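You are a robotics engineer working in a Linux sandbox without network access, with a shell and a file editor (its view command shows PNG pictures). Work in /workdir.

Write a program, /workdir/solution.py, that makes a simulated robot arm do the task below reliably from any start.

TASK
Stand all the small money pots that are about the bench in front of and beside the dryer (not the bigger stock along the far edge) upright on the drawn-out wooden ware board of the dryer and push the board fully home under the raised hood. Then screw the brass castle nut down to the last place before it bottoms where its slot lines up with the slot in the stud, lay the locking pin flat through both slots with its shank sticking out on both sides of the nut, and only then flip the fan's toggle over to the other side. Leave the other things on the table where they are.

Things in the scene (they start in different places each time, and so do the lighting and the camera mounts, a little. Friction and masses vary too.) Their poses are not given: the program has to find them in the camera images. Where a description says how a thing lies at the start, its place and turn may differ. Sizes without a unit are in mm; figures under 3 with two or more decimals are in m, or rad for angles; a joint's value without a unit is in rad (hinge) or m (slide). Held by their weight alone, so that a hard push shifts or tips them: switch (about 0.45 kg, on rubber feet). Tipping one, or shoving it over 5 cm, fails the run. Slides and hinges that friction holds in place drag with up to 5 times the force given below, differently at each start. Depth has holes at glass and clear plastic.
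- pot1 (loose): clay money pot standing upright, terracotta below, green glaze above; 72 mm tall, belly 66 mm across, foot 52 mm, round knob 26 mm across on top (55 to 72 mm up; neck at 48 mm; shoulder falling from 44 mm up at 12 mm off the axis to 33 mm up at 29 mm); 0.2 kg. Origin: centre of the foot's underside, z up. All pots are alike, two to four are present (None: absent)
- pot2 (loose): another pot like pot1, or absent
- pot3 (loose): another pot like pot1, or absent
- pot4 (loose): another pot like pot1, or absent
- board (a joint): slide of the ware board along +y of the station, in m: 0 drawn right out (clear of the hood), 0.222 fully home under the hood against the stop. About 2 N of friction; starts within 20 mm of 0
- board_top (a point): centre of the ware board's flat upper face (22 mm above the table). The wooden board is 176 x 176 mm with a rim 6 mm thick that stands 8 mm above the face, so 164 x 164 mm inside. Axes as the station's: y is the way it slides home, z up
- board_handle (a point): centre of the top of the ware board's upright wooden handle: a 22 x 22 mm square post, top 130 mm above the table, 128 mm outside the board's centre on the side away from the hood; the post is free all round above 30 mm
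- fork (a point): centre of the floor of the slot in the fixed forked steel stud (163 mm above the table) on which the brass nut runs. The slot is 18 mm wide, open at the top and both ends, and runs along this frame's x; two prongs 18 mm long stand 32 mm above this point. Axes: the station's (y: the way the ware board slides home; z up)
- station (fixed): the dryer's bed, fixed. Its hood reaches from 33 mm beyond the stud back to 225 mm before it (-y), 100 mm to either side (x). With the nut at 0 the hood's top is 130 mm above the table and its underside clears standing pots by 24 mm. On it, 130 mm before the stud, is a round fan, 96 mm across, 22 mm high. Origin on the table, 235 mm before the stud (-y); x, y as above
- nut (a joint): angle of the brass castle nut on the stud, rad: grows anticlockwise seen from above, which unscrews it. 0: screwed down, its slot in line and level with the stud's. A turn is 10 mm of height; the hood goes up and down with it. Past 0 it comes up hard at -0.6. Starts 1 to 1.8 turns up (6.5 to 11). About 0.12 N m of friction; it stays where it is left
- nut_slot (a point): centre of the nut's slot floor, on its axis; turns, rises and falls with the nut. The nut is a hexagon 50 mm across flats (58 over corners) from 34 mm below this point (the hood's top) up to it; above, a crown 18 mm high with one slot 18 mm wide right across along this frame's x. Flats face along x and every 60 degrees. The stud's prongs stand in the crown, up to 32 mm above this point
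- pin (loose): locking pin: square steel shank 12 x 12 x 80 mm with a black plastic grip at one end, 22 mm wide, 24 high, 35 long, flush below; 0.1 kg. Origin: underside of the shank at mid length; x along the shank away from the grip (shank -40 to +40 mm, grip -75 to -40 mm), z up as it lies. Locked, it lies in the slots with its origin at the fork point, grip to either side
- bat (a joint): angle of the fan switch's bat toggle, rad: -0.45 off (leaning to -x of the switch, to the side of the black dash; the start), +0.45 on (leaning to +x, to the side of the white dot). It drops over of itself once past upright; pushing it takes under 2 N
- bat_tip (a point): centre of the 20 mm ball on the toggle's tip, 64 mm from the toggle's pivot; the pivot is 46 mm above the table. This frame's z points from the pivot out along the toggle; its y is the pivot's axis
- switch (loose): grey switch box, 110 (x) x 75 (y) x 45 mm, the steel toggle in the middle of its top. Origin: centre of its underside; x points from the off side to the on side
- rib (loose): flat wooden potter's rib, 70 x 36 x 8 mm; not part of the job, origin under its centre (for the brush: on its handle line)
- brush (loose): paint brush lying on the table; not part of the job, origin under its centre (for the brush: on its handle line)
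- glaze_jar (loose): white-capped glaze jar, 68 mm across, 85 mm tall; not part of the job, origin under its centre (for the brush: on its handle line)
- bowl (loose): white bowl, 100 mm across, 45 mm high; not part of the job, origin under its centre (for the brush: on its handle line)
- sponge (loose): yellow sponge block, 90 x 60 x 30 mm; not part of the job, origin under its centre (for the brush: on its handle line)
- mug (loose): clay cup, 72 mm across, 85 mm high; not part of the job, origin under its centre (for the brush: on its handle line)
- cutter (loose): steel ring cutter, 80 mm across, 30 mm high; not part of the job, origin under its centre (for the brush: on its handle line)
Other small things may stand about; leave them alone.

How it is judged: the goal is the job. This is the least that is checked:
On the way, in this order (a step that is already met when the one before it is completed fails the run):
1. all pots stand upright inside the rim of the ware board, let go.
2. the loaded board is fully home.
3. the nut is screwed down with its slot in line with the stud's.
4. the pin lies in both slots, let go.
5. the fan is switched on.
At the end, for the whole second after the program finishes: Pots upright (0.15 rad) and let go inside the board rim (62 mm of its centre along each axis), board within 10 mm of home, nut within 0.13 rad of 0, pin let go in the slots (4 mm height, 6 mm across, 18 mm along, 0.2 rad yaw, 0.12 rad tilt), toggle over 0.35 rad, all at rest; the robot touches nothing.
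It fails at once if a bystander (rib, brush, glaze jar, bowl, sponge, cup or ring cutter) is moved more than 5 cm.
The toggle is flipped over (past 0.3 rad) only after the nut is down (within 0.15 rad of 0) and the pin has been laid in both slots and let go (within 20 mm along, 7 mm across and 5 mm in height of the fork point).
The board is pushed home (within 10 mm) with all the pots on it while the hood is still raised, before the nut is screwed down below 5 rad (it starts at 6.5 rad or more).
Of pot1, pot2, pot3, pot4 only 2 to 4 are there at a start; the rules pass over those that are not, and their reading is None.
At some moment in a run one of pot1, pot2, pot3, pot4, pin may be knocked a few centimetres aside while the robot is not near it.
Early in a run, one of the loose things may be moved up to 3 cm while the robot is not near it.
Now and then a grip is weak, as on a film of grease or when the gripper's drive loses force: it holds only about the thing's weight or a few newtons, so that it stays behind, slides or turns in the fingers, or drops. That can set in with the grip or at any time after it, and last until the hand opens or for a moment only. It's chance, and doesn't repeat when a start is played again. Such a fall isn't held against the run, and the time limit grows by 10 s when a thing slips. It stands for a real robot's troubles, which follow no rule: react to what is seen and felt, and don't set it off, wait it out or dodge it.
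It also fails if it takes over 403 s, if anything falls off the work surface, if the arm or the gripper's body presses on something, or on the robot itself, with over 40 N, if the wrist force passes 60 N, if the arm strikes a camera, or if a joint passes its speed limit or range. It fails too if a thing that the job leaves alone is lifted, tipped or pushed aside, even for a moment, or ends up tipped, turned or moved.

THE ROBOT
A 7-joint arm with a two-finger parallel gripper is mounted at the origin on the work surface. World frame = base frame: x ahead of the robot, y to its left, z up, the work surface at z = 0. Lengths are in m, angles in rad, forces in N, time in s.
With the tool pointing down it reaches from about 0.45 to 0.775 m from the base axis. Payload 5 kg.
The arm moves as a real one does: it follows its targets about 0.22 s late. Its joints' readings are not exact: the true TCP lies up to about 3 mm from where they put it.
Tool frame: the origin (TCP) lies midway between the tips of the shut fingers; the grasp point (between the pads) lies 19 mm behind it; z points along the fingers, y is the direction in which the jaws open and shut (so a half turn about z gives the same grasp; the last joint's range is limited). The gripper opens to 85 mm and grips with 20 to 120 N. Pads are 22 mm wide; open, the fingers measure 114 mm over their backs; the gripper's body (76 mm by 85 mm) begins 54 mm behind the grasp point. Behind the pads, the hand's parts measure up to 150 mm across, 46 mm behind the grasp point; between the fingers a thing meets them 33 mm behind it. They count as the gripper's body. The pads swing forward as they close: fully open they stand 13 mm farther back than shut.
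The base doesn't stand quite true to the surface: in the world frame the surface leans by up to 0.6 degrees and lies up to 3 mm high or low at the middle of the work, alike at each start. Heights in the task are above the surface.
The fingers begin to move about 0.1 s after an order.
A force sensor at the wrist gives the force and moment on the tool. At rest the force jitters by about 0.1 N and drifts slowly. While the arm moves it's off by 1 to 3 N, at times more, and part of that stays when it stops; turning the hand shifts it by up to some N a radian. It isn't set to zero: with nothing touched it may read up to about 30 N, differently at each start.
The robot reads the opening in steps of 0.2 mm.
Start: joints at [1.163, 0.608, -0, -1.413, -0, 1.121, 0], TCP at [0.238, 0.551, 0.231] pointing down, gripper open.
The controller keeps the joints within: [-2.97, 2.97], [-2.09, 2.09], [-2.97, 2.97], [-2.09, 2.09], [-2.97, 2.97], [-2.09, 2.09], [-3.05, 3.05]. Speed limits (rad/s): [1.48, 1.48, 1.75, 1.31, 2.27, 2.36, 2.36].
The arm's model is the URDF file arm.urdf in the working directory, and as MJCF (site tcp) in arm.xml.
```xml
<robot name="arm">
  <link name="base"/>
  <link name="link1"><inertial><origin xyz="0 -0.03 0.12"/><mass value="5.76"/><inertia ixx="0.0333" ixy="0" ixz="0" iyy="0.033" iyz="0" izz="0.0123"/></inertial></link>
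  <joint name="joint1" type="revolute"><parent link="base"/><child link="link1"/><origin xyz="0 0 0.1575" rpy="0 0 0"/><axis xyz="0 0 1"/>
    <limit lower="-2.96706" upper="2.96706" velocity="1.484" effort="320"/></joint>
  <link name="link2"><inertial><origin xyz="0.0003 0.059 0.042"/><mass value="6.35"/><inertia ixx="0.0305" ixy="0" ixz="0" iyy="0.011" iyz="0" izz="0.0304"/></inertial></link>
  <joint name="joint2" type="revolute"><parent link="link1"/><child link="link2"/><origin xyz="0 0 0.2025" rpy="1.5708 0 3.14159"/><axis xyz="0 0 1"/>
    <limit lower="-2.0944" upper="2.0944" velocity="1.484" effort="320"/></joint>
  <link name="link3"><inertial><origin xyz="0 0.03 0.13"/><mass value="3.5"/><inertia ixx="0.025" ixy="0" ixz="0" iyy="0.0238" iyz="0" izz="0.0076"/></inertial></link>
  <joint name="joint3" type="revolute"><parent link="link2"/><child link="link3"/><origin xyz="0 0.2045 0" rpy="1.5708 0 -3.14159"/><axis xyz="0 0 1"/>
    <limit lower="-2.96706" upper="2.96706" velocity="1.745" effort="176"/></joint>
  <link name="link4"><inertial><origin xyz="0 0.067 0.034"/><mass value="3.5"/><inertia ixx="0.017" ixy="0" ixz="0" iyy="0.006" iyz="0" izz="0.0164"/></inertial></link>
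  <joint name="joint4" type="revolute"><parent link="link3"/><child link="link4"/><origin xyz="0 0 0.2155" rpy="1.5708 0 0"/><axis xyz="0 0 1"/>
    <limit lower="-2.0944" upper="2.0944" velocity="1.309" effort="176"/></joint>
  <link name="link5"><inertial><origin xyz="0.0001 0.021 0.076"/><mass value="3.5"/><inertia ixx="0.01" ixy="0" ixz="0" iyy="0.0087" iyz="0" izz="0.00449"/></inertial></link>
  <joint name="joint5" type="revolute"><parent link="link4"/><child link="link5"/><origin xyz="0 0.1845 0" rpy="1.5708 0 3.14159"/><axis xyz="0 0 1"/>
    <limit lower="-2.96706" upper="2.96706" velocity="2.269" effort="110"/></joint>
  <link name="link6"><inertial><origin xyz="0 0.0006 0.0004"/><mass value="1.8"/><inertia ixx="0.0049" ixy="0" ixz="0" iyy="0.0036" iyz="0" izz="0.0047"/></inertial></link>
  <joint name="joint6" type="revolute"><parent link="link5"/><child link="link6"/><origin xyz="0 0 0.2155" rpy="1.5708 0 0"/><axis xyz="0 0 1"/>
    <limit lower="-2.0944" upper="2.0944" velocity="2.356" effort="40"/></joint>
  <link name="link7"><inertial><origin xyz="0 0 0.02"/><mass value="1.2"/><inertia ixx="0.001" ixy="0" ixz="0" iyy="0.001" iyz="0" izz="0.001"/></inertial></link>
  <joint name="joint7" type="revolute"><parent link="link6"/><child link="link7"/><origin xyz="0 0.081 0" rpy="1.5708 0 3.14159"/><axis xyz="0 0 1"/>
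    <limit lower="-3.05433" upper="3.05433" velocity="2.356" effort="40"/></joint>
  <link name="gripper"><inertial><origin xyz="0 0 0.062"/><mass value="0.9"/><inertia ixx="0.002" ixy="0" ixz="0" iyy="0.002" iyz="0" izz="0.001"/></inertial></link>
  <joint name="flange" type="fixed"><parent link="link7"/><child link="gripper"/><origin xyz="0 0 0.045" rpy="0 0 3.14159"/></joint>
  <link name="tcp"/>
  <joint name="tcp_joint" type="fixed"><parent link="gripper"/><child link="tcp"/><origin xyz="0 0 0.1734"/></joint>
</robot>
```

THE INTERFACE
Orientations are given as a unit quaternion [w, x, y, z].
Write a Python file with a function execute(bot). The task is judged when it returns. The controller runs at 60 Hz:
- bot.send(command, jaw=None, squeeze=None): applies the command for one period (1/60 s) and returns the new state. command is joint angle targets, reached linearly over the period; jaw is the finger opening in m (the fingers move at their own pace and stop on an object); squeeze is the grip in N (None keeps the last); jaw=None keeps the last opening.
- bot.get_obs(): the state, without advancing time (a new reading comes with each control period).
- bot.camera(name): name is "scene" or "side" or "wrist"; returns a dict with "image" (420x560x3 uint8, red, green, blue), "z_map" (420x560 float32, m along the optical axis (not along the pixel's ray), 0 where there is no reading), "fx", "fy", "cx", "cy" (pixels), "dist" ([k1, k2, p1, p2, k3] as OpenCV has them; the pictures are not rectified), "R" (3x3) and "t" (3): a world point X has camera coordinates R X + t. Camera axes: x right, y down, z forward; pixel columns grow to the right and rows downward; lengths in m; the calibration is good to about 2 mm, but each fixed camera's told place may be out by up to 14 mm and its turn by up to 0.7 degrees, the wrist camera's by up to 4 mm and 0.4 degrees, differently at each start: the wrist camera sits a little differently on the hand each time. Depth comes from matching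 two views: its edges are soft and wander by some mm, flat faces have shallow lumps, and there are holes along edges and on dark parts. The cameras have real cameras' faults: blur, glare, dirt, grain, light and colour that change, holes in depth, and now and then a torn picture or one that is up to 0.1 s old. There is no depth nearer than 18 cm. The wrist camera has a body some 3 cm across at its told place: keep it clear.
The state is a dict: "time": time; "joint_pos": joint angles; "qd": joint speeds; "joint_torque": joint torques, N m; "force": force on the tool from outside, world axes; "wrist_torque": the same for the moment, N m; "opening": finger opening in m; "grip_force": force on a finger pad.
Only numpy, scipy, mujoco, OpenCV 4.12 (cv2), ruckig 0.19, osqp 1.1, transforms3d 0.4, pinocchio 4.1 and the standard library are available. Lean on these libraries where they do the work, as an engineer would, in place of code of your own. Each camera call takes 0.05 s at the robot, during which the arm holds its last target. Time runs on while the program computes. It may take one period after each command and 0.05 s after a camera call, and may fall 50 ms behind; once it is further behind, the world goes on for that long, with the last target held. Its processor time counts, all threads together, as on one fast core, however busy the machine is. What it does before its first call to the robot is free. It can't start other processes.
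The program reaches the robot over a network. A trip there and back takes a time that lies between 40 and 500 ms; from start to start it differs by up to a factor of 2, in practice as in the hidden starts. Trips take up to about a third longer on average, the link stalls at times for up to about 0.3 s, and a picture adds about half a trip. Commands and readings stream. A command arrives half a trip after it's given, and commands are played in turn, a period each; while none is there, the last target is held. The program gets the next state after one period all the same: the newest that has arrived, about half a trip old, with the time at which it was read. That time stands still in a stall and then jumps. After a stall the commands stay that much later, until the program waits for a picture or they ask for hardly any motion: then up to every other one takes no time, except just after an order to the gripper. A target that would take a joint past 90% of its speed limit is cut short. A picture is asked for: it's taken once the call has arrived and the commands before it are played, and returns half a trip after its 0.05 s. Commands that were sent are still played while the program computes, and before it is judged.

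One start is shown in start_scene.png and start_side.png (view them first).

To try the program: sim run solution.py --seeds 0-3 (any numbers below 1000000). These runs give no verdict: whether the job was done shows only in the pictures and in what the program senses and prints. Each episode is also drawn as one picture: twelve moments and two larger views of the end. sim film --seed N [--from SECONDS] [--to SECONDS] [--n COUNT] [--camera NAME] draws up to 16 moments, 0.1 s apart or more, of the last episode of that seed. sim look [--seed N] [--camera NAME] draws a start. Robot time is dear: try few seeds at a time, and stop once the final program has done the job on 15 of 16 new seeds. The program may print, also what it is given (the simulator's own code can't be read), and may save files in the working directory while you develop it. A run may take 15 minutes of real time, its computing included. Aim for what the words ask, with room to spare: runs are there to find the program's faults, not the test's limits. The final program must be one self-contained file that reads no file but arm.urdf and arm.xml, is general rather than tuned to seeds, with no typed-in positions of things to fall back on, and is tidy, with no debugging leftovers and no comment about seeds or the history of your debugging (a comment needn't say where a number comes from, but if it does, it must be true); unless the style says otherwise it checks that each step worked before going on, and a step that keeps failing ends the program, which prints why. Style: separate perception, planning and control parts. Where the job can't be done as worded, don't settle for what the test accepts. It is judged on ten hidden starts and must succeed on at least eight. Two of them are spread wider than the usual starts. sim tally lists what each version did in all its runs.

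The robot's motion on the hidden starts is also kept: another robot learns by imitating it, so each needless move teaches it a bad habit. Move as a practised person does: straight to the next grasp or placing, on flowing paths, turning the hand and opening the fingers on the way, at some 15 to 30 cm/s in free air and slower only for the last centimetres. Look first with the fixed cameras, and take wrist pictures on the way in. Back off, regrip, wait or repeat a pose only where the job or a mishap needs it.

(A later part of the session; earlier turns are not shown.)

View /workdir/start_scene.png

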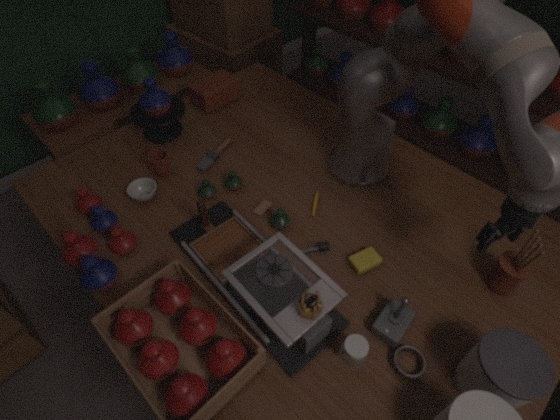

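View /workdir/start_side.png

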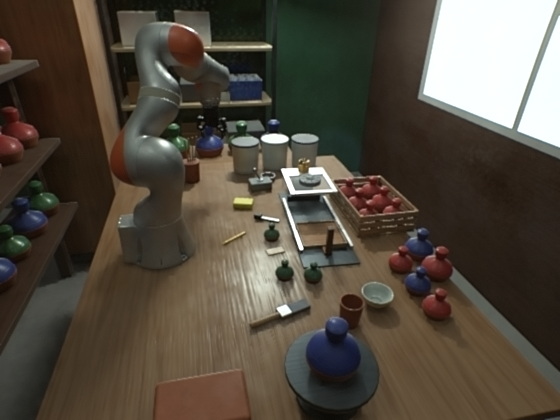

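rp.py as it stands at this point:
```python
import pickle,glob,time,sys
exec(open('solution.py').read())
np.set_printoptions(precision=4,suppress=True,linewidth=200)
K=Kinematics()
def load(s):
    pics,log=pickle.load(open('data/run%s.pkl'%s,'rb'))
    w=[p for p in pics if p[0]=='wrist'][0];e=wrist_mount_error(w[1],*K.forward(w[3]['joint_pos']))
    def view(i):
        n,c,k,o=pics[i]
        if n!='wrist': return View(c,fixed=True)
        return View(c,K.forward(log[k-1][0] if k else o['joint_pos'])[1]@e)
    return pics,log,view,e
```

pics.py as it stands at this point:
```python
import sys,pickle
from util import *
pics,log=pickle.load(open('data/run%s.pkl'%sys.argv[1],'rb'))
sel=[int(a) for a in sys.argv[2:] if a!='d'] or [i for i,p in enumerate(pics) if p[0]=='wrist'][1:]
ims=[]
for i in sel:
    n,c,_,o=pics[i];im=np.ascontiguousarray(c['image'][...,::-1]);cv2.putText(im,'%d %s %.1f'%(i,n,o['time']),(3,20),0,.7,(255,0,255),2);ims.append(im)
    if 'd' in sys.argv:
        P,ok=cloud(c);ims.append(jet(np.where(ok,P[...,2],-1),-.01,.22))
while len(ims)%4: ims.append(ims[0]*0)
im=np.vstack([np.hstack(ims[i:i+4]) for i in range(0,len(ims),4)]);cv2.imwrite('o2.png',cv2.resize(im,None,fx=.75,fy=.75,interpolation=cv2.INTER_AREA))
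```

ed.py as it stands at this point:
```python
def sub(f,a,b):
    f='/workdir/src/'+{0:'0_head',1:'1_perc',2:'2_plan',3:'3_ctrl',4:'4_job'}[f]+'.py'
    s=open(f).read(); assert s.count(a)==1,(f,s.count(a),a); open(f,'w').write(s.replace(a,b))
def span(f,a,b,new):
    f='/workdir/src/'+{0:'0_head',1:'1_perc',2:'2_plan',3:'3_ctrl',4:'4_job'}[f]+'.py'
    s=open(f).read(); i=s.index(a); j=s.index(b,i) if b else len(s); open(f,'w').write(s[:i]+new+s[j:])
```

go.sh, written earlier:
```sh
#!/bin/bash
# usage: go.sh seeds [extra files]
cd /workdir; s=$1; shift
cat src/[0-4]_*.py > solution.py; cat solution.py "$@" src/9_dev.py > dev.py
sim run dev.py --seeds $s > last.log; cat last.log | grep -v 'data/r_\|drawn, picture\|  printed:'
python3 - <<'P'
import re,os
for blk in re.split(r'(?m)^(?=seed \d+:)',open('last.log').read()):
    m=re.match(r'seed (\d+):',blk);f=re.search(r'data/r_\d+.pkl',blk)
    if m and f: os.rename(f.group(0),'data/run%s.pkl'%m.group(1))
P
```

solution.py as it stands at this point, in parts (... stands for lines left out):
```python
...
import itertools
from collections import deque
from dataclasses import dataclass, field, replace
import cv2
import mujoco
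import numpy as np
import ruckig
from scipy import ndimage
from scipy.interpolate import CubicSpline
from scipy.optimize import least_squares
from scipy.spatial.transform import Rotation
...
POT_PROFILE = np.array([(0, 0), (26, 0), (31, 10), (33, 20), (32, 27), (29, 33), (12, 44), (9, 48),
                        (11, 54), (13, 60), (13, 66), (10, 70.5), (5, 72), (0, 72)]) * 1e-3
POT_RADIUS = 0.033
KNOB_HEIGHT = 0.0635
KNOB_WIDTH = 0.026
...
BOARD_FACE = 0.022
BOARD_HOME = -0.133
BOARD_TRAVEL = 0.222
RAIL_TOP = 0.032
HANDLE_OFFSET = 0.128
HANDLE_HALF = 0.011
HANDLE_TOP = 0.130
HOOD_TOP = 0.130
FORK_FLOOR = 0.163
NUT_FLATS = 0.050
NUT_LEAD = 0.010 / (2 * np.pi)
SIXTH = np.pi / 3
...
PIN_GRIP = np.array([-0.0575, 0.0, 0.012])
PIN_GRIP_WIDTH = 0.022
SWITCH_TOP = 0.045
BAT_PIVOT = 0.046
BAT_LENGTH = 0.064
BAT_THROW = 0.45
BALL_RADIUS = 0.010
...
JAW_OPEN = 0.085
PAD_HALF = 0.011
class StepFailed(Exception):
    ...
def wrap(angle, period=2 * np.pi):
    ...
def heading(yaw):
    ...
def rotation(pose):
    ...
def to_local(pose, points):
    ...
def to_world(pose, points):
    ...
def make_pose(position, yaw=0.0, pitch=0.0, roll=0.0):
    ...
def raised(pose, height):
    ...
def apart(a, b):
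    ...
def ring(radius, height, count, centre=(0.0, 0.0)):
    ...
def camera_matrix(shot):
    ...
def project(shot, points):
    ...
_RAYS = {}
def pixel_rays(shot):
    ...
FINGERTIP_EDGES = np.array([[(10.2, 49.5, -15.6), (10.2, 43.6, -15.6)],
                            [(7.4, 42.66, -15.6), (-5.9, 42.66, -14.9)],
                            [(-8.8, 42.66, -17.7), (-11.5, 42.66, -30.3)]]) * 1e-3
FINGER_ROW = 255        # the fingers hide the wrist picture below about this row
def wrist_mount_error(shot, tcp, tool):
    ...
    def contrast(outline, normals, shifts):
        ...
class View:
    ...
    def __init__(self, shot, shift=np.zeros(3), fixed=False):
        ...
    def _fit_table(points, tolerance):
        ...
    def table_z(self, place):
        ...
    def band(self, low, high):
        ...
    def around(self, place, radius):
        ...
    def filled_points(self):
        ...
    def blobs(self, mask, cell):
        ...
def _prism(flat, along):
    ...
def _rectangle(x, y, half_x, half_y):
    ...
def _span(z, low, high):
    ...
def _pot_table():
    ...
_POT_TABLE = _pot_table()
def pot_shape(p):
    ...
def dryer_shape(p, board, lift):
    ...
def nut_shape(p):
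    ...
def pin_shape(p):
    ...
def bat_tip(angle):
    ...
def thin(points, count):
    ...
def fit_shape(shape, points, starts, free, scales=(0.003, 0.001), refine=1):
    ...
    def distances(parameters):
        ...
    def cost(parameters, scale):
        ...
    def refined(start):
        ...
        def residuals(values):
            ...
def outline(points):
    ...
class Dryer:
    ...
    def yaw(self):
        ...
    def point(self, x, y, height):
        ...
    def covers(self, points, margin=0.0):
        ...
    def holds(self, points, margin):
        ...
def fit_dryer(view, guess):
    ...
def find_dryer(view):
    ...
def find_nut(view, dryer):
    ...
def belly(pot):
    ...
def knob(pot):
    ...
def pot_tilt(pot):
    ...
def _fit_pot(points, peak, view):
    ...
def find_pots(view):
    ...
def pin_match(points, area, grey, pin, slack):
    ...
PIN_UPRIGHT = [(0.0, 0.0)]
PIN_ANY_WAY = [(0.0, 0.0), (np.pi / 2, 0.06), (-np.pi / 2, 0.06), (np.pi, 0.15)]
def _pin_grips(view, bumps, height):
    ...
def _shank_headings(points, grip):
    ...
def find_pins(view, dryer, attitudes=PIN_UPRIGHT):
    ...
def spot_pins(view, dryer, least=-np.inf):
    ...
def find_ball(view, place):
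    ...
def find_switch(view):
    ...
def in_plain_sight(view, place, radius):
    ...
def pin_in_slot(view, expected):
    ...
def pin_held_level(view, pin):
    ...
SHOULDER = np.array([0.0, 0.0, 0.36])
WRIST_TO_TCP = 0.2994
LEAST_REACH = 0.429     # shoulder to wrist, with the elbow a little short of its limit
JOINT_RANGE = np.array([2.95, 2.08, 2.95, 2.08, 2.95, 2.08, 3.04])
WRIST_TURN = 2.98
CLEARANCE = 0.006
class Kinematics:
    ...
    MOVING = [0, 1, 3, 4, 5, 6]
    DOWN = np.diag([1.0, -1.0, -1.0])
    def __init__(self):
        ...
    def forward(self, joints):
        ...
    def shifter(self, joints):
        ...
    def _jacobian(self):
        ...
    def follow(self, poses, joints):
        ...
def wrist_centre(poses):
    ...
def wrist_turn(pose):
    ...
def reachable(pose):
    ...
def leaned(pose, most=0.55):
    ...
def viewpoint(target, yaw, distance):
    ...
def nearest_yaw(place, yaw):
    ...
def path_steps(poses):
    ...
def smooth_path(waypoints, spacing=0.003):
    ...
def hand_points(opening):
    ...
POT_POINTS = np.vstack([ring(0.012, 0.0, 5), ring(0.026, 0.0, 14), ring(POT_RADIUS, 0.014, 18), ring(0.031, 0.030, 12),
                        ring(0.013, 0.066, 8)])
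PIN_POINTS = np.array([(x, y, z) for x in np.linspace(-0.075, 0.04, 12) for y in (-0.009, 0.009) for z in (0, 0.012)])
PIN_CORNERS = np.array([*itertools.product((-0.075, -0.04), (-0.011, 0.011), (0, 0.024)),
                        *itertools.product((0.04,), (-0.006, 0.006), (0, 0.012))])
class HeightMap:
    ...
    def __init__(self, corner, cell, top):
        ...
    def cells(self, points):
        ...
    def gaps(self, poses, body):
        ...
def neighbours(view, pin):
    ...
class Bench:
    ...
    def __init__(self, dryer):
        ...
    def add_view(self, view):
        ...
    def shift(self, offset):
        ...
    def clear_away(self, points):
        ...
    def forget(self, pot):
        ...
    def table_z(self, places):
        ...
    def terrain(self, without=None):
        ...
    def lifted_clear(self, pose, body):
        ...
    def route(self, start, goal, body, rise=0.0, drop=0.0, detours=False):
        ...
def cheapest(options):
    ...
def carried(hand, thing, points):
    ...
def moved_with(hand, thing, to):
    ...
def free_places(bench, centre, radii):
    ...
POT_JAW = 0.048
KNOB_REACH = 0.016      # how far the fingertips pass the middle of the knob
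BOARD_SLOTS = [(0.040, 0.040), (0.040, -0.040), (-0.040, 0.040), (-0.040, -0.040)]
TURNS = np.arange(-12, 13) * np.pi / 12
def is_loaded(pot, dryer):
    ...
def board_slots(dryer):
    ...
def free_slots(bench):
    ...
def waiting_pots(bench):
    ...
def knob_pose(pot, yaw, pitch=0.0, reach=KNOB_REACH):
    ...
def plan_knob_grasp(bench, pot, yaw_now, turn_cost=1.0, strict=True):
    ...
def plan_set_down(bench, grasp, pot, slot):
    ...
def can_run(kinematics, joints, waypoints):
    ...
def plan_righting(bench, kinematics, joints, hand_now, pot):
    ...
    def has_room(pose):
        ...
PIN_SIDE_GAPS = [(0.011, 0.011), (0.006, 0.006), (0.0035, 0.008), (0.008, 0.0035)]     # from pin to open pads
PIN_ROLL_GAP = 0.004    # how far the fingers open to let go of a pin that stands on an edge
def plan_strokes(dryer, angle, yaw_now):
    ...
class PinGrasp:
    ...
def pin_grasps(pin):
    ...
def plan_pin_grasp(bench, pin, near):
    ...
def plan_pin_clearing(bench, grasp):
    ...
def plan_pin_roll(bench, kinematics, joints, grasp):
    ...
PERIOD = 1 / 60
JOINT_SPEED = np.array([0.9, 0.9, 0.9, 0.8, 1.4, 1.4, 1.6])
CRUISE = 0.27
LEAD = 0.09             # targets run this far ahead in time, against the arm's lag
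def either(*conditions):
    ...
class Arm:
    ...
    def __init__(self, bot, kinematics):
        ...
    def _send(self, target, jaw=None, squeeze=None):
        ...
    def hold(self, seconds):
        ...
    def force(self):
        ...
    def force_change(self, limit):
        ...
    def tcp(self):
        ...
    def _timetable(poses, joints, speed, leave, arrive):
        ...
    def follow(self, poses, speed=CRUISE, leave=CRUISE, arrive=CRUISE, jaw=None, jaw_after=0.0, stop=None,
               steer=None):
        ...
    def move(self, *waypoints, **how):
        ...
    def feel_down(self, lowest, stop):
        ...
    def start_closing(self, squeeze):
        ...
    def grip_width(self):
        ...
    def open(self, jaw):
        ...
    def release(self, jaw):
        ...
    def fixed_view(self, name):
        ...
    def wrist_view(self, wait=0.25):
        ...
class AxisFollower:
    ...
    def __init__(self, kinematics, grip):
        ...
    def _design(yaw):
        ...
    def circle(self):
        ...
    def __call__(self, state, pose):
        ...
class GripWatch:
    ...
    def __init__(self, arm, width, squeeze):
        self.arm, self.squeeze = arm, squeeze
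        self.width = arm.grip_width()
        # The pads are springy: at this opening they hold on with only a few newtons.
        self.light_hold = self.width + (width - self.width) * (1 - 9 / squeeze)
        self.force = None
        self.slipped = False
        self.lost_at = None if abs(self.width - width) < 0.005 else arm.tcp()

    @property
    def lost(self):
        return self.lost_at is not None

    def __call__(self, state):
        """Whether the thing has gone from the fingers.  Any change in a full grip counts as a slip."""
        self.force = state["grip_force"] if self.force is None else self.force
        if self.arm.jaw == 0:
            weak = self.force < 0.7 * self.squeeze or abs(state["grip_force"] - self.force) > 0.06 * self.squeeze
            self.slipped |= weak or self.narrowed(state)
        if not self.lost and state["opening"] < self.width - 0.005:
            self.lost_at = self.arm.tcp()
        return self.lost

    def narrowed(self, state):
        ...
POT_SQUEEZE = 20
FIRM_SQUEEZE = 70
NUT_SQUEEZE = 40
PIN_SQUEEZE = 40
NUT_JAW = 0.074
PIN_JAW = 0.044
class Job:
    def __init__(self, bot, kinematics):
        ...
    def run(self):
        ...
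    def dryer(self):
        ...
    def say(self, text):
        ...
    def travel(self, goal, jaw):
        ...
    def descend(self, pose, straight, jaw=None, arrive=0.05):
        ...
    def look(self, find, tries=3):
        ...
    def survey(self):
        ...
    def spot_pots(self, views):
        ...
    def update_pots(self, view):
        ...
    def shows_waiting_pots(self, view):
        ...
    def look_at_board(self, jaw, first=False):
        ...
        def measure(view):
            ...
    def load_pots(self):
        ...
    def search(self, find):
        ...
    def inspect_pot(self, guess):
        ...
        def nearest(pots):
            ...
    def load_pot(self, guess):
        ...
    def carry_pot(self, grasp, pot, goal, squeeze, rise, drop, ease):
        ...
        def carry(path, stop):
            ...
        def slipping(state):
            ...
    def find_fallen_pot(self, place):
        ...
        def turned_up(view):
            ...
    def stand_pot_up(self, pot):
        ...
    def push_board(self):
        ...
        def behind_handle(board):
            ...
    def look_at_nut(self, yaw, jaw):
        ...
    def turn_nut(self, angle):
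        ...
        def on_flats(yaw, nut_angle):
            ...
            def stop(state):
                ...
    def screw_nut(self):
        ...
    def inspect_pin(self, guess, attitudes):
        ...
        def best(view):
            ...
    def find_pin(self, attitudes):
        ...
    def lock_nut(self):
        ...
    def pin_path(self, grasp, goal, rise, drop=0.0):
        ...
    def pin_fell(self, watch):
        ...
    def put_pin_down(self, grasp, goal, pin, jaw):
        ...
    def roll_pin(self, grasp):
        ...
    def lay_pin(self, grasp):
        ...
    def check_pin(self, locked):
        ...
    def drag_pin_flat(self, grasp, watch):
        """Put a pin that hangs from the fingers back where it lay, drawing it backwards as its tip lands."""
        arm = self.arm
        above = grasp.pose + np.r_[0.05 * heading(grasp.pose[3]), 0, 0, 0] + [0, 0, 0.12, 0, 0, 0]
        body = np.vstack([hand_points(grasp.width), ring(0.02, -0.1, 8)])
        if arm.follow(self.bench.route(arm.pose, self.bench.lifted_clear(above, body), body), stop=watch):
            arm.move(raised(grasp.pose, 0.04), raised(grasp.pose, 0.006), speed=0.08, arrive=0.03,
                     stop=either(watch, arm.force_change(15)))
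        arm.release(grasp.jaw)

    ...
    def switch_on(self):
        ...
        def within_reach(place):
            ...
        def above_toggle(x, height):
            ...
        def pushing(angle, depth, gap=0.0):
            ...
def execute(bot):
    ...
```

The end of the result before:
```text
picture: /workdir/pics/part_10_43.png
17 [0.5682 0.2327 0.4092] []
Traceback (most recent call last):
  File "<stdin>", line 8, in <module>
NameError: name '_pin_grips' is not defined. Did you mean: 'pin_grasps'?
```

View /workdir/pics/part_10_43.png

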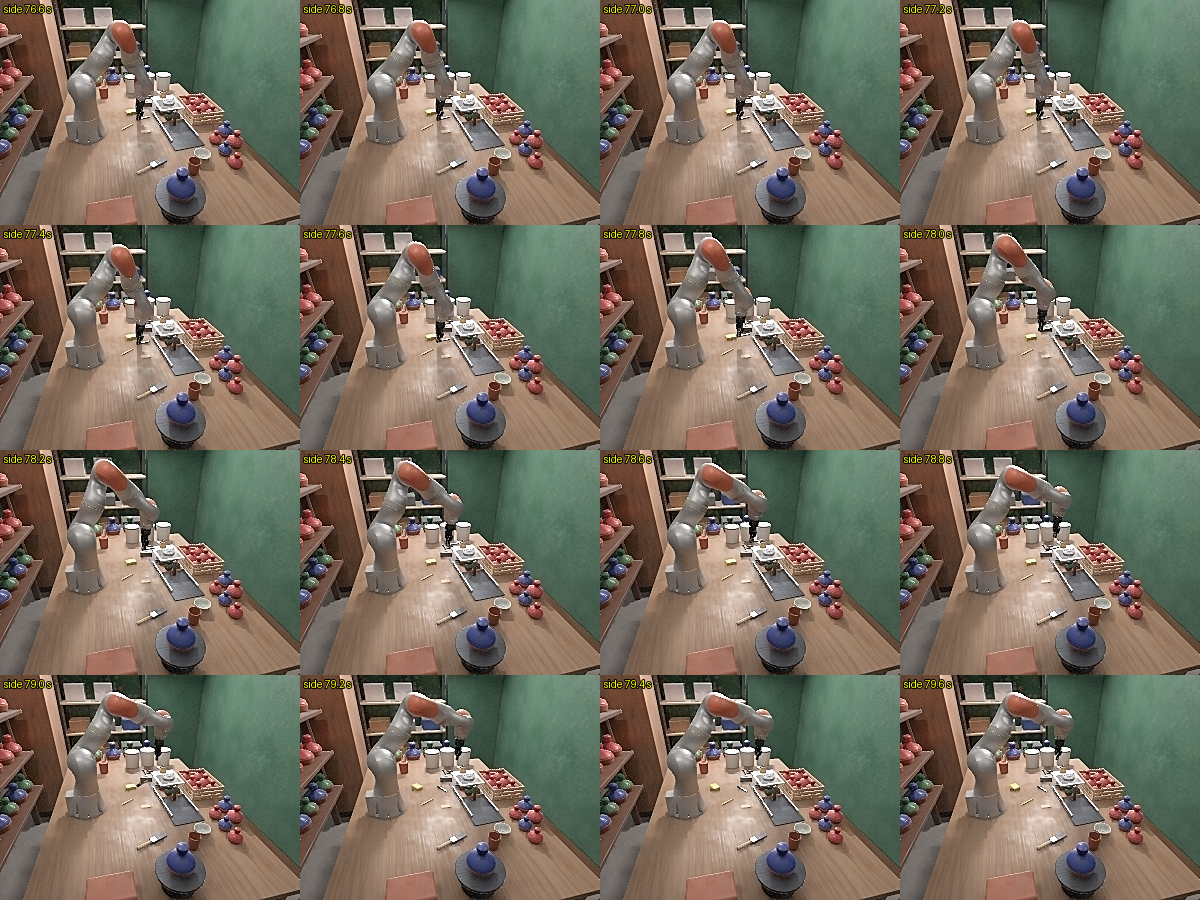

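```bash
cd /workdir && python3 - <<'E'
import rp
from rp import *
pics,log,view,e=load(43)
d=fit_dryer(view(3),find_dryer(view(0)));d=replace(d,board=BOARD_HOME,lift=0)
pm=rp.pin_match
def pm2(*a):
    r=pm(*a);print('   match',r,a[3]);return r
rp.pin_match=pm2
pg=rp._pin_grips
def pg2(*a):
    r=list(pg(*a));print('  grips',r);return r
rp._pin_grips=pg2
for i in (17,18,19):
    v=view(i);print(i,v.eye,find_pins(v,d,PIN_ANY_WAY))
    height = cv2.medianBlur(np.where(v.valid, v.height, 0).astype(np.float32), 5)
    m=v.around((0.47,0.21),0.07)&v.valid&(v.height>0.015)&(v.height<0.04)
    print(m.sum(),(m&v.solid).sum(),(m&v.grey).sum(),(m&(v.shade<-0.1)).sum(),(m&(cv2.morphologyEx(height, cv2.MORPH_GRADIENT, np.ones((3, 3), np.uint8)) < 0.002)).sum(), list(pg(v,m&v.solid,height)),v.plane)
E
python3 pics.py 43 d 17 18
```

View /workdir/o2.png

```text
  grips []
17 [0.5682 0.2327 0.4092] []
351 308 307 140 151 [] [-0.0023  0.0028  0.0055]
  grips []
18 [0.5676 0.2326 0.4092] []
306 271 279 136 127 [] [-0.0019  0.0028  0.0054]
  grips [array([0.4073, 0.2271, 0.024 ])]
   match 0.690092799552932 [ 0.4329  0.1766  0.0017  5.2138 -0.0415  0.    ]
   match 0.6653156820260955 [0.4403 0.1784 0.008  5.1578 0.0686 1.5708]
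   match 0.990483452583516 [ 0.4261  0.1735  0.0082  5.2962  0.068  -1.5708]
   match 0.7550618452382076 [0.4344 0.1744 0.0149 5.217  0.128  3.1416]
19 [0.5676 0.2326 0.5384] [(np.float64(0.8587339925403195), array([ 0.4261,  0.1735,  0.0137,  5.2962,  0.068 , -1.5708])), (np.float64(0.49372275236563745), array([0.4344, 0.1744, 0.0204, 5.217 , 0.128 , 3.1416])), (np.float64(0.38021848980147344), array([0.4403, 0.1784, 0.0135, 5.1578, 0.0686, 1.5708])), (np.float64(0.3337213092721545), array([ 0.4329,  0.1766,  0.0072,  5.2138, -0.0415,  0.    ]))]
409 360 381 266 196 [array([0.409 , 0.2247, 0.024 ])] [-0.0017  0.0025  0.0058]
```

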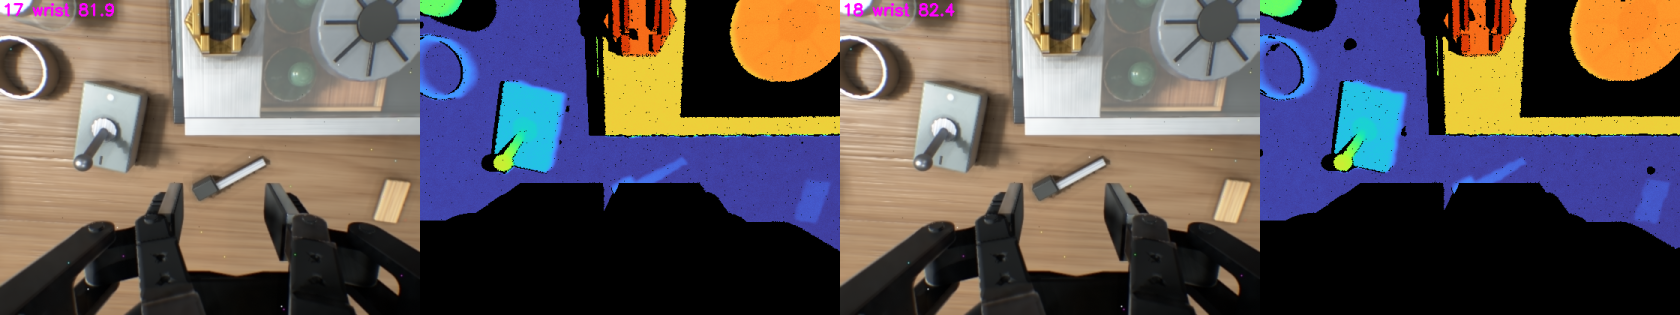

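```bash
cd /workdir && python3 - <<'E'
from ed import *
sub(3,'''        # The pads are springy: at this opening they hold on with only a few newtons.
        self.light_hold = self.width + (width - self.width) * (1 - 9 / squeeze)
''','''        self.give = np.clip(width - self.width, 0.0008, 0.003) * (1 - 9 / squeeze)
''')
sub(3,'''    def __call__(self, state):
        """Whether the thing has gone''','''    @property
    def light_hold(self):
        """The opening at which the springy pads hold on with only a few newtons."""
        return max(self.width, self.arm.state["opening"]) + self.give

    def __call__(self, state):
        """Whether the thing has gone''')
sub(4,'''speed=0.08, arrive=0.03,
                     stop=either''','''speed=0.08, arrive=0.03,
                     jaw=watch.light_hold, stop=either''')
E
cat > inj_turn.py <<'E'


_gi, _gc = GripWatch.__init__, GripWatch.__call__
_inj = dict(pin=0)
def _init(self, arm, width, squeeze):
    _gi(self, arm, width, squeeze); self.k = 0; self.at = None
    if width == PIN_GRIP_WIDTH and _inj['pin'] < 2:
        self.at, self.n = [(50,50),(10,150)][_inj['pin']]; _inj['pin'] += 1; print('   width',self.width)
def _call(self, state):
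    self.k += 1
    if self.at and self.k == self.at:
        print('   inject at', self.arm.pose[:3]); b = self.arm.bot; c = [0]
        def hook(jaw, sq):
            c[0] += 1
            if c[0] == 1: return 0.02182, sq
            if c[0] == self.n-1: print('   grip',self.arm.state['grip_force'])
            if c[0] == self.n and jaw is None and self.arm.jaw==0: return 0.0, sq
            return jaw, sq
        b.hook = hook
    return _gc(self, state)
GripWatch.__init__, GripWatch.__call__ = _init, _call
E
./go.sh 14 inj_turn.py
```

```text
seed 14: ran (62.31 s, 1.18 s of it while the program computed)
  peaks (forces smoothed over 0.04 s; joint_speed as a share of its limit): {'wrist_N': 26.14, 'joint_speed': 0.68}
       0.0 s  found the dryer and 2 pots
      11.3 s  set a pot on the board
      18.7 s  set a pot on the board
      20.7 s  2 pots stand on the board
      28.5 s  the board is home (within 0.4 mm)
      44.0 s  the nut is down with its slot in line (within 0.01 rad)
       width 0.021248
       inject at [0.396  0.1811 0.1312]
       grip 7.459582909941673
      54.1 s  the pin lies in both slots (within 0.5 mm)
      60.5 s  the fan is on (toggle at 0.45 rad)
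1 run
version 18, dev.py: 1 runs, on seeds 14; peak wrist force 26 N, highest fall 41 mm, largest shift of a thing to be left alone 0 mm
The program as it stands hasn't run.
```

```bash
cd /workdir && python3 plot.py 14; python3 pics.py 14; ls -t pics | head -1
```

View /workdir/o2.png

View /workdir/o.png

```text
film_61_14.png
```

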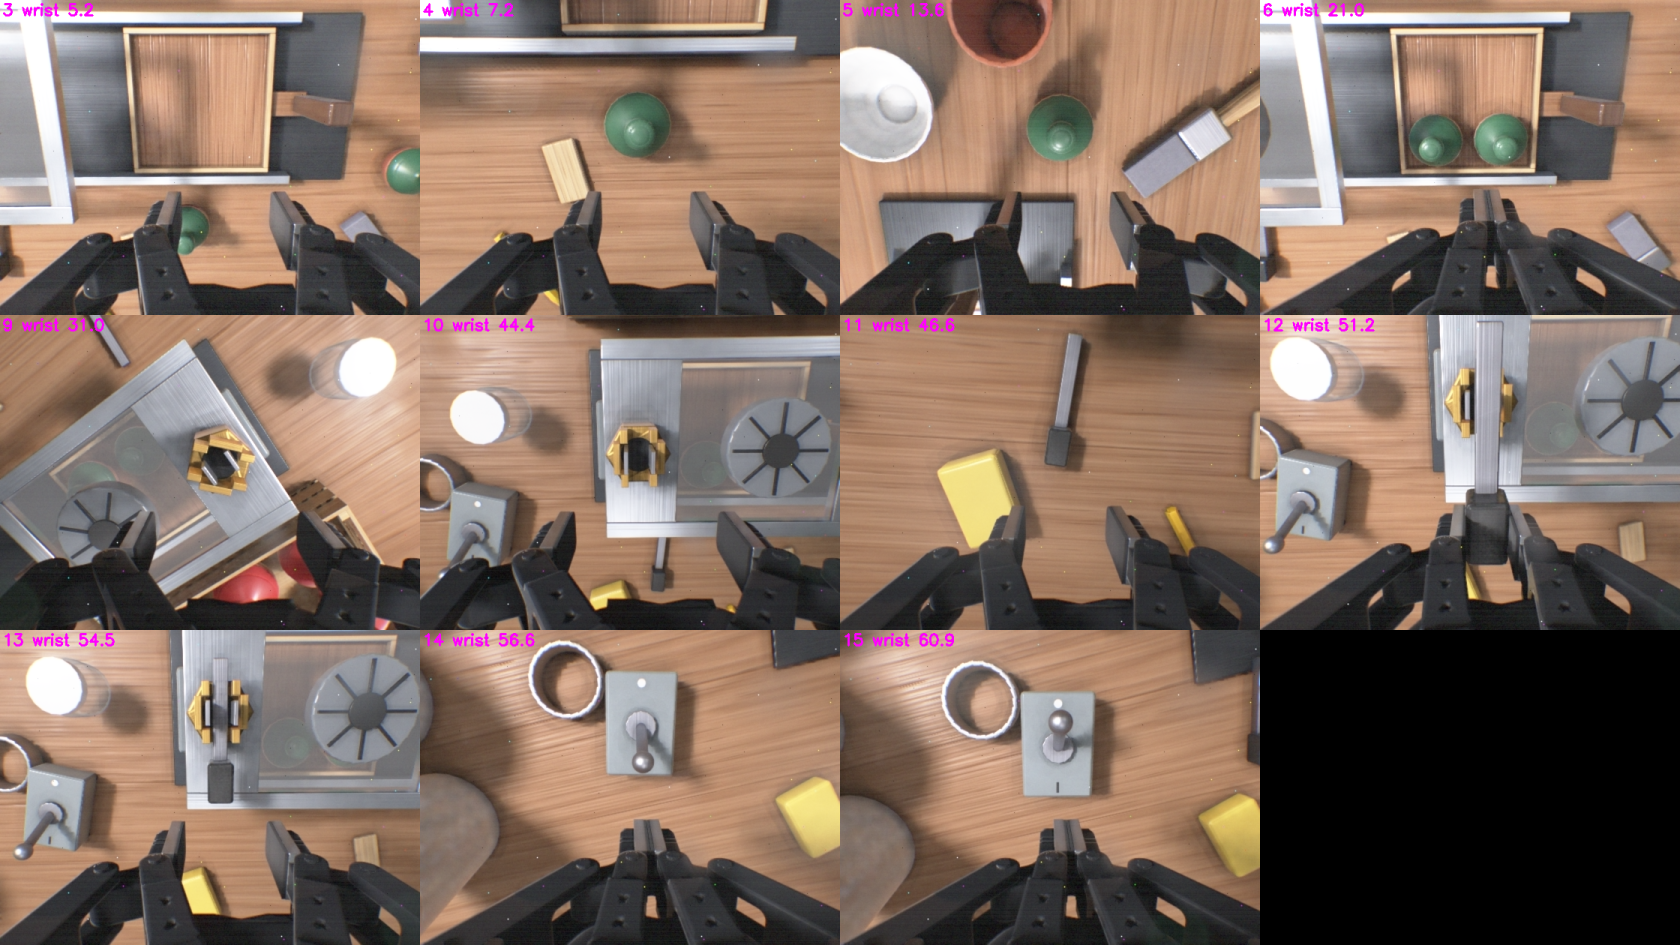

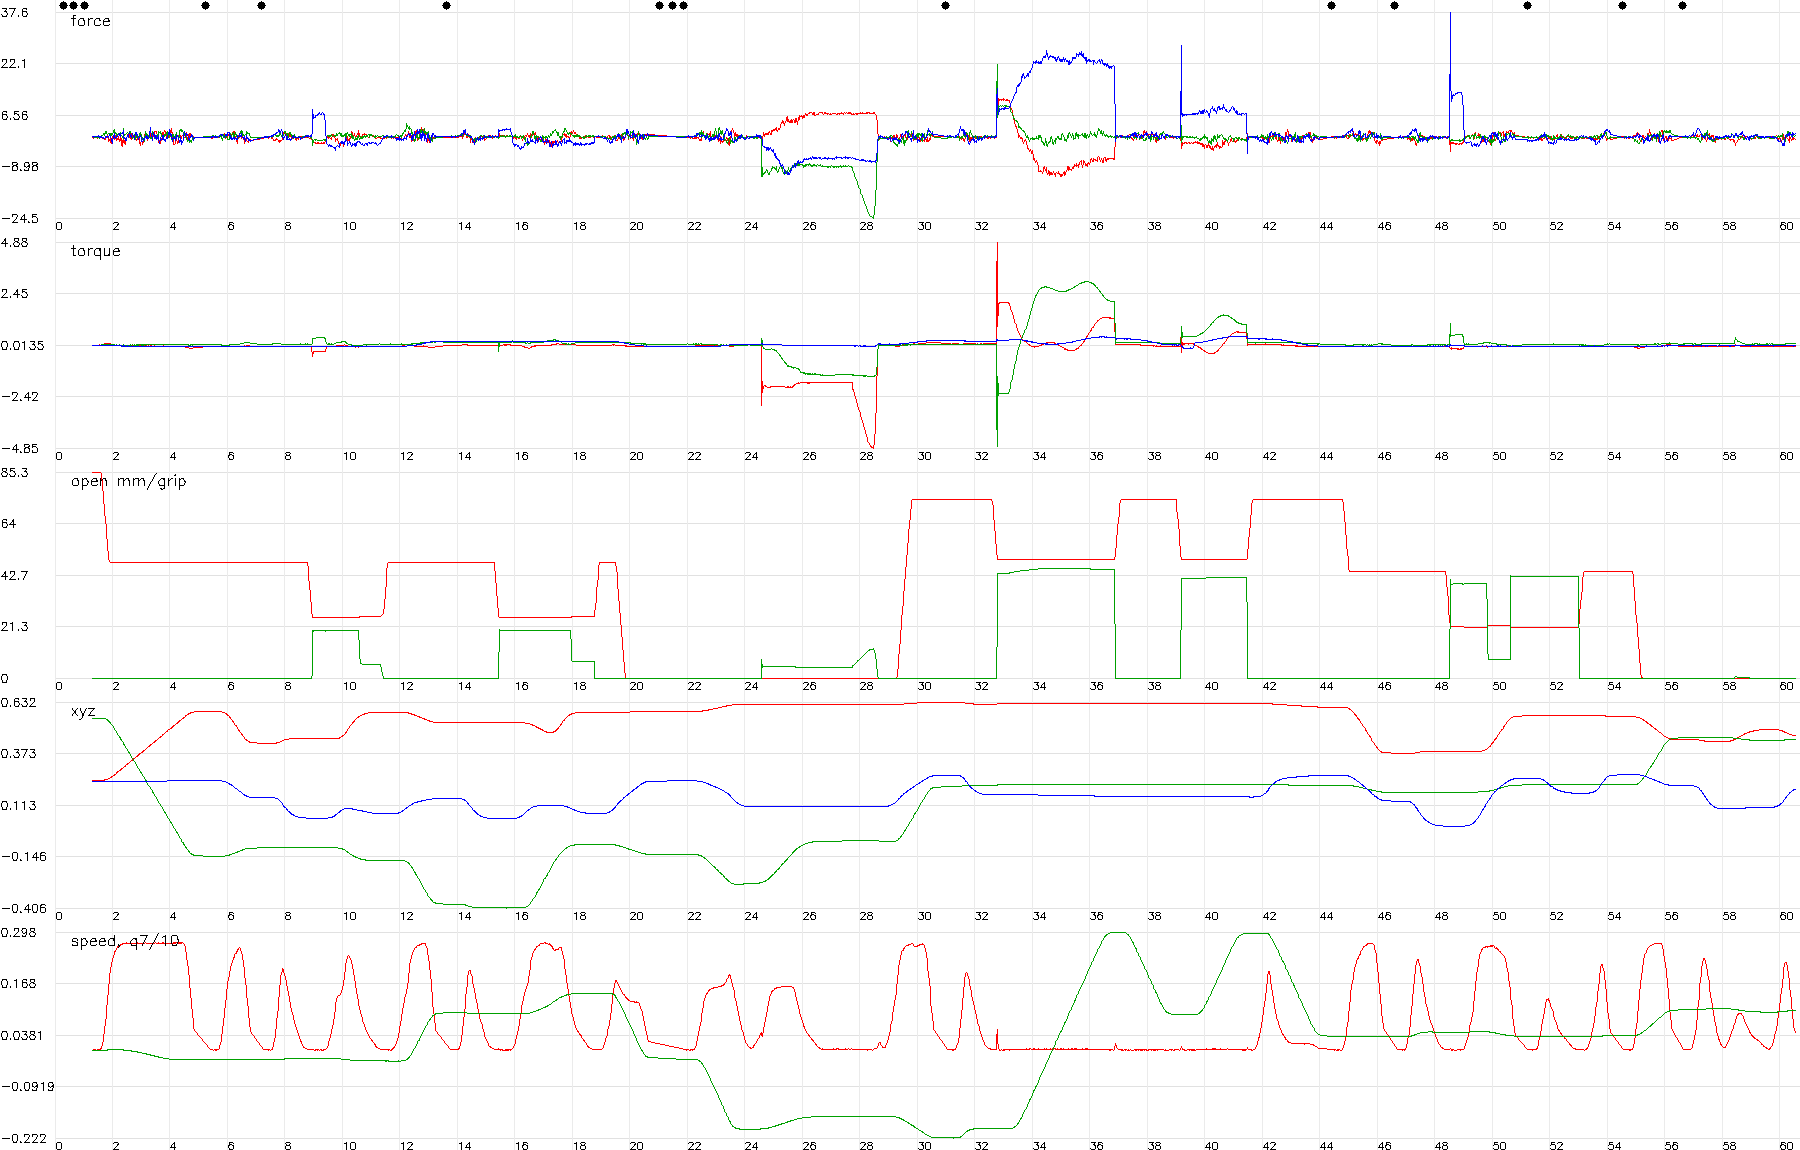

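```bash
cd /workdir && python3 - <<'E'
from rp import *
pics,log,view,e=load(14)
for i in (0,1,3,4,5,6,7,8): print(i,pics[i][0],[p[:3].round(3) for p in find_pots(view(i))])
a,b=pics[0][1]['image'],pics[7][1]['image'];c,d=pics[1][1]['image'],pics[8][1]['image']
cv2.imwrite('o.png',cv2.resize(np.vstack([np.hstack([a,b]),np.hstack([c,d])])[...,::-1],None,fx=1.5,fy=1.5))
E
sim film --seed 14 --from 15.5 --to 19.3 --n 16 --camera wrist
```

View /workdir/o.png

View /workdir/pics/part_11_14.png

```text
0 scene [array([ 0.534, -0.414, -0.004]), array([ 0.449, -0.11 , -0.001])]
1 side [array([ 0.44 , -0.112,  0.   ]), array([ 0.522, -0.415, -0.   ]), array([0.492, 0.41 , 0.009])]
3 wrist [array([ 0.446, -0.103,  0.001]), array([ 0.528, -0.408, -0.003])]
4 wrist [array([ 0.447, -0.103, -0.   ])]
5 wrist [array([ 0.527, -0.406, -0.003])]
6 wrist [array([ 0.578, -0.086,  0.022]), array([ 0.578, -0.167,  0.021])]
7 scene []
8 side [array([0.49 , 0.411, 0.012])]
picture: /workdir/pics/part_11_14.png
```

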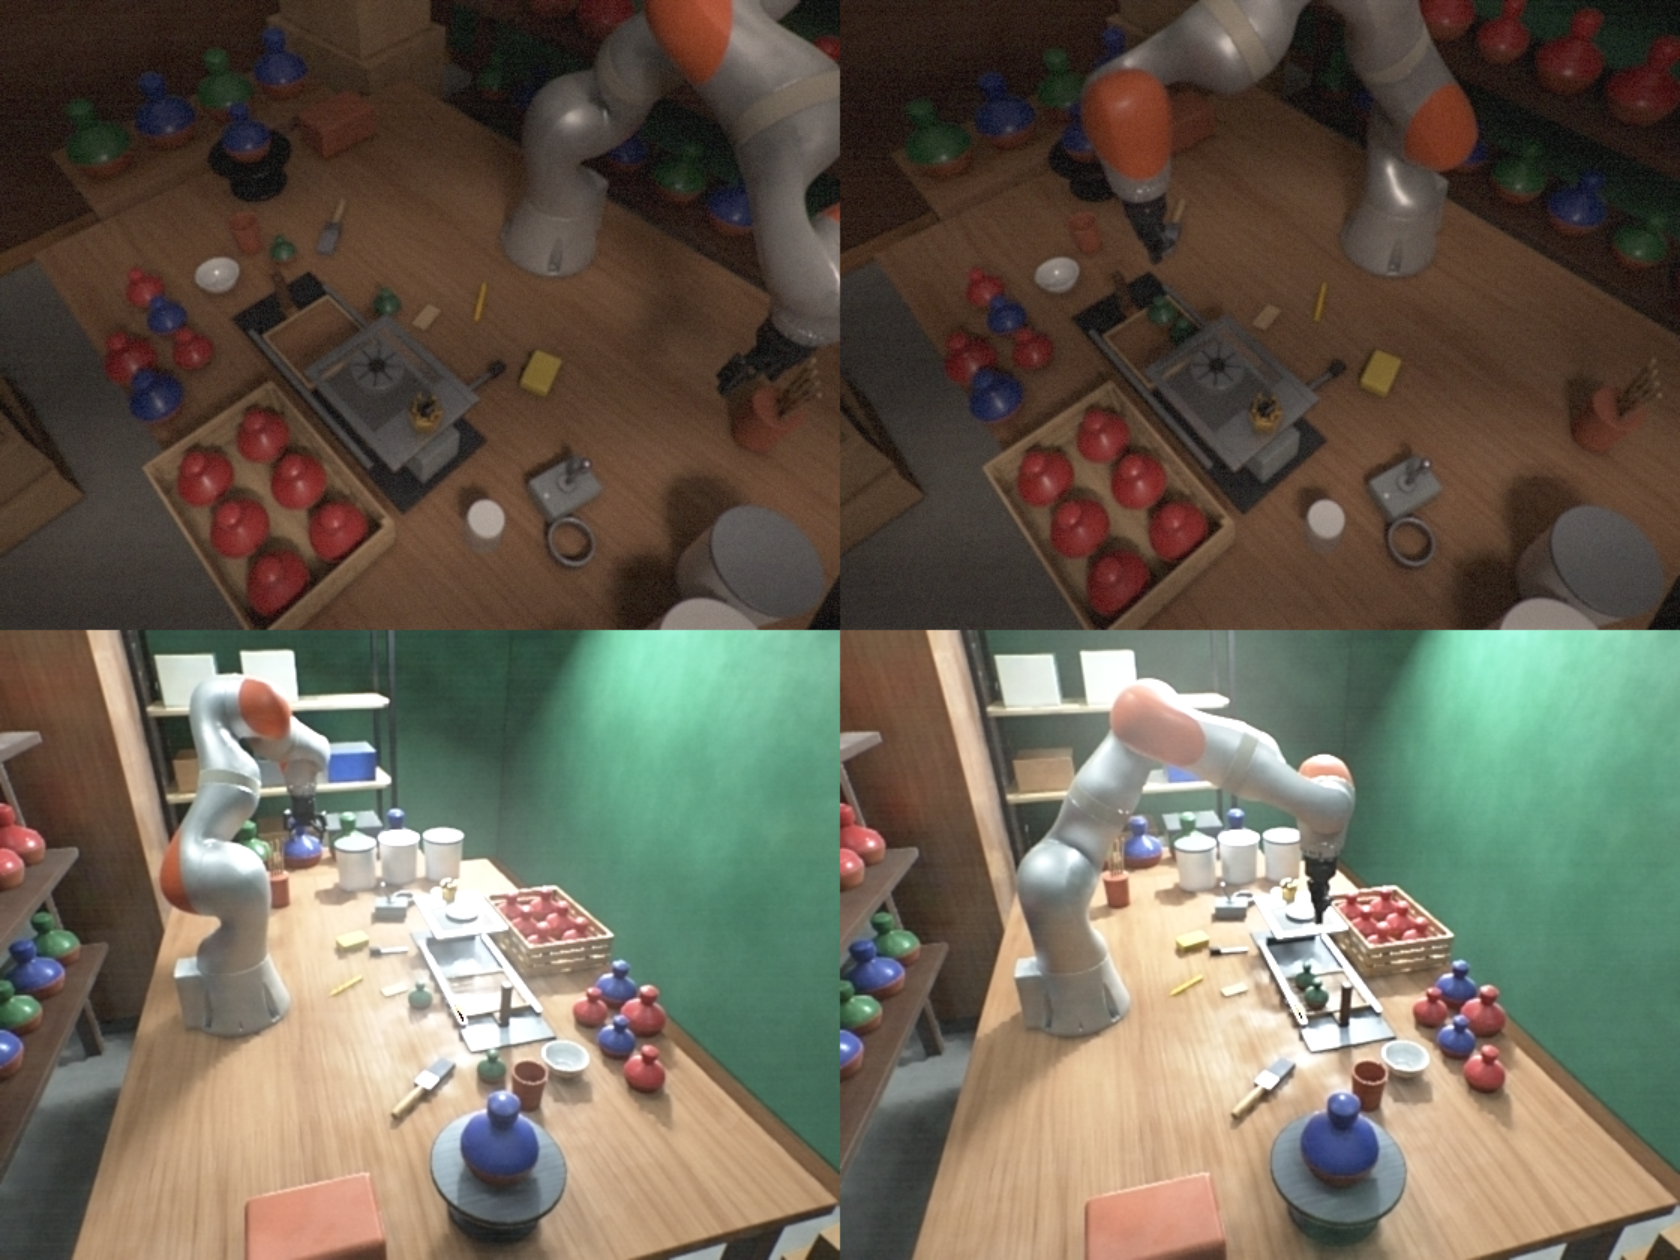

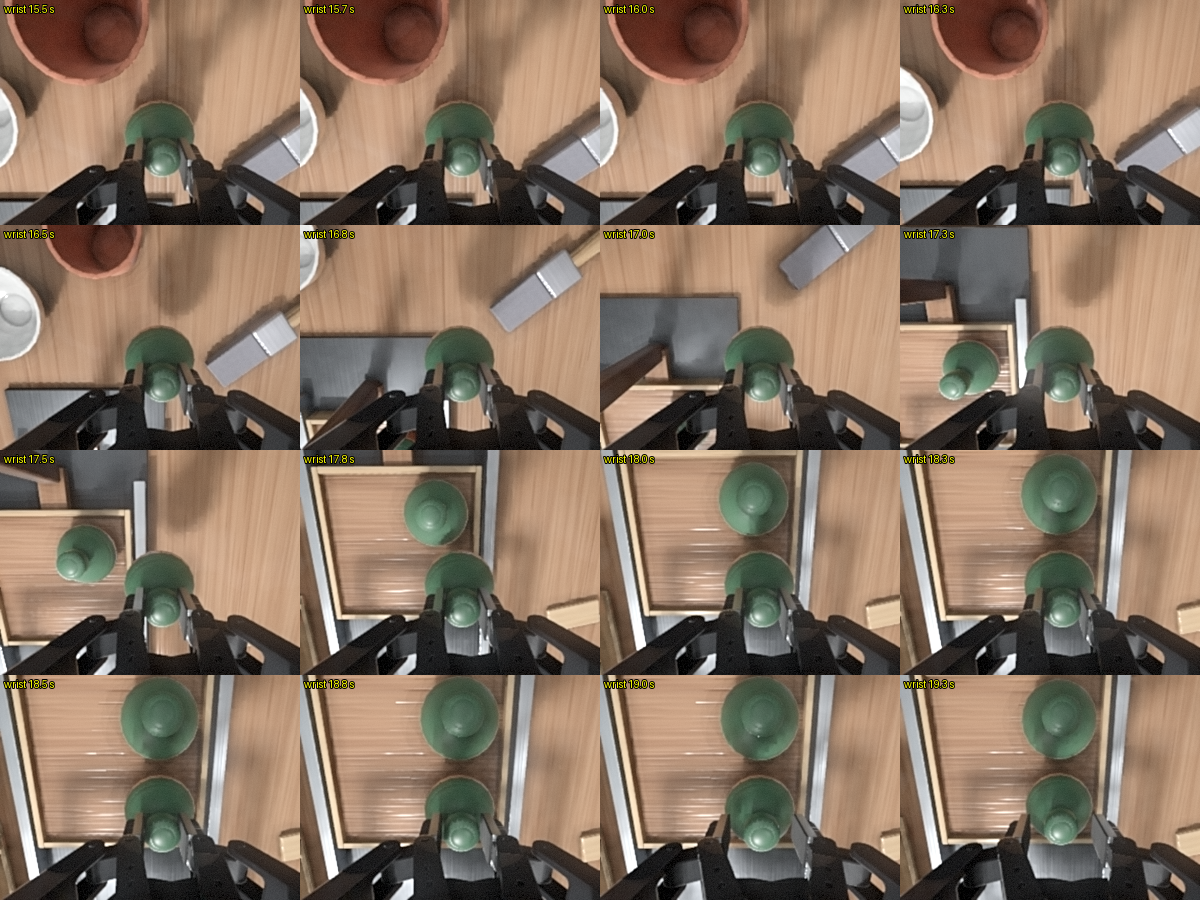

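```bash
cd /workdir && sed -i 's/0.02182/0.02194/' inj_turn.py && ./go.sh 14 inj_turn.py
```

```text
seed 14: stopped at 63.69 s: the force at the wrist passed 60 N (63.69 s, 1.36 s of it while the program computed)
  peaks (forces smoothed over 0.04 s; joint_speed as a share of its limit): {'wrist_N': 60.43, 'joint_speed': 0.68}
       0.0 s  found the dryer and 2 pots
      11.3 s  set a pot on the board
      18.7 s  set a pot on the board
      20.7 s  2 pots stand on the board
      28.6 s  the board is home (within 0.4 mm)
      44.1 s  the nut is down with its slot in line (within 0.00 rad)
       width 0.021248
       inject at [0.3963 0.1831 0.1313]
       grip 2.1984507143497467
      51.3 s  the pin has turned in the fingers: laying it down again
      59.2 s  the pin's grip is hemmed in: moving the pin by its shank
1 run
version 19, dev.py: 1 runs, on seeds 14; peak wrist force 60 N, highest fall 13 mm, largest shift of a thing to be left alone 0 mm
The program as it stands hasn't run.
```

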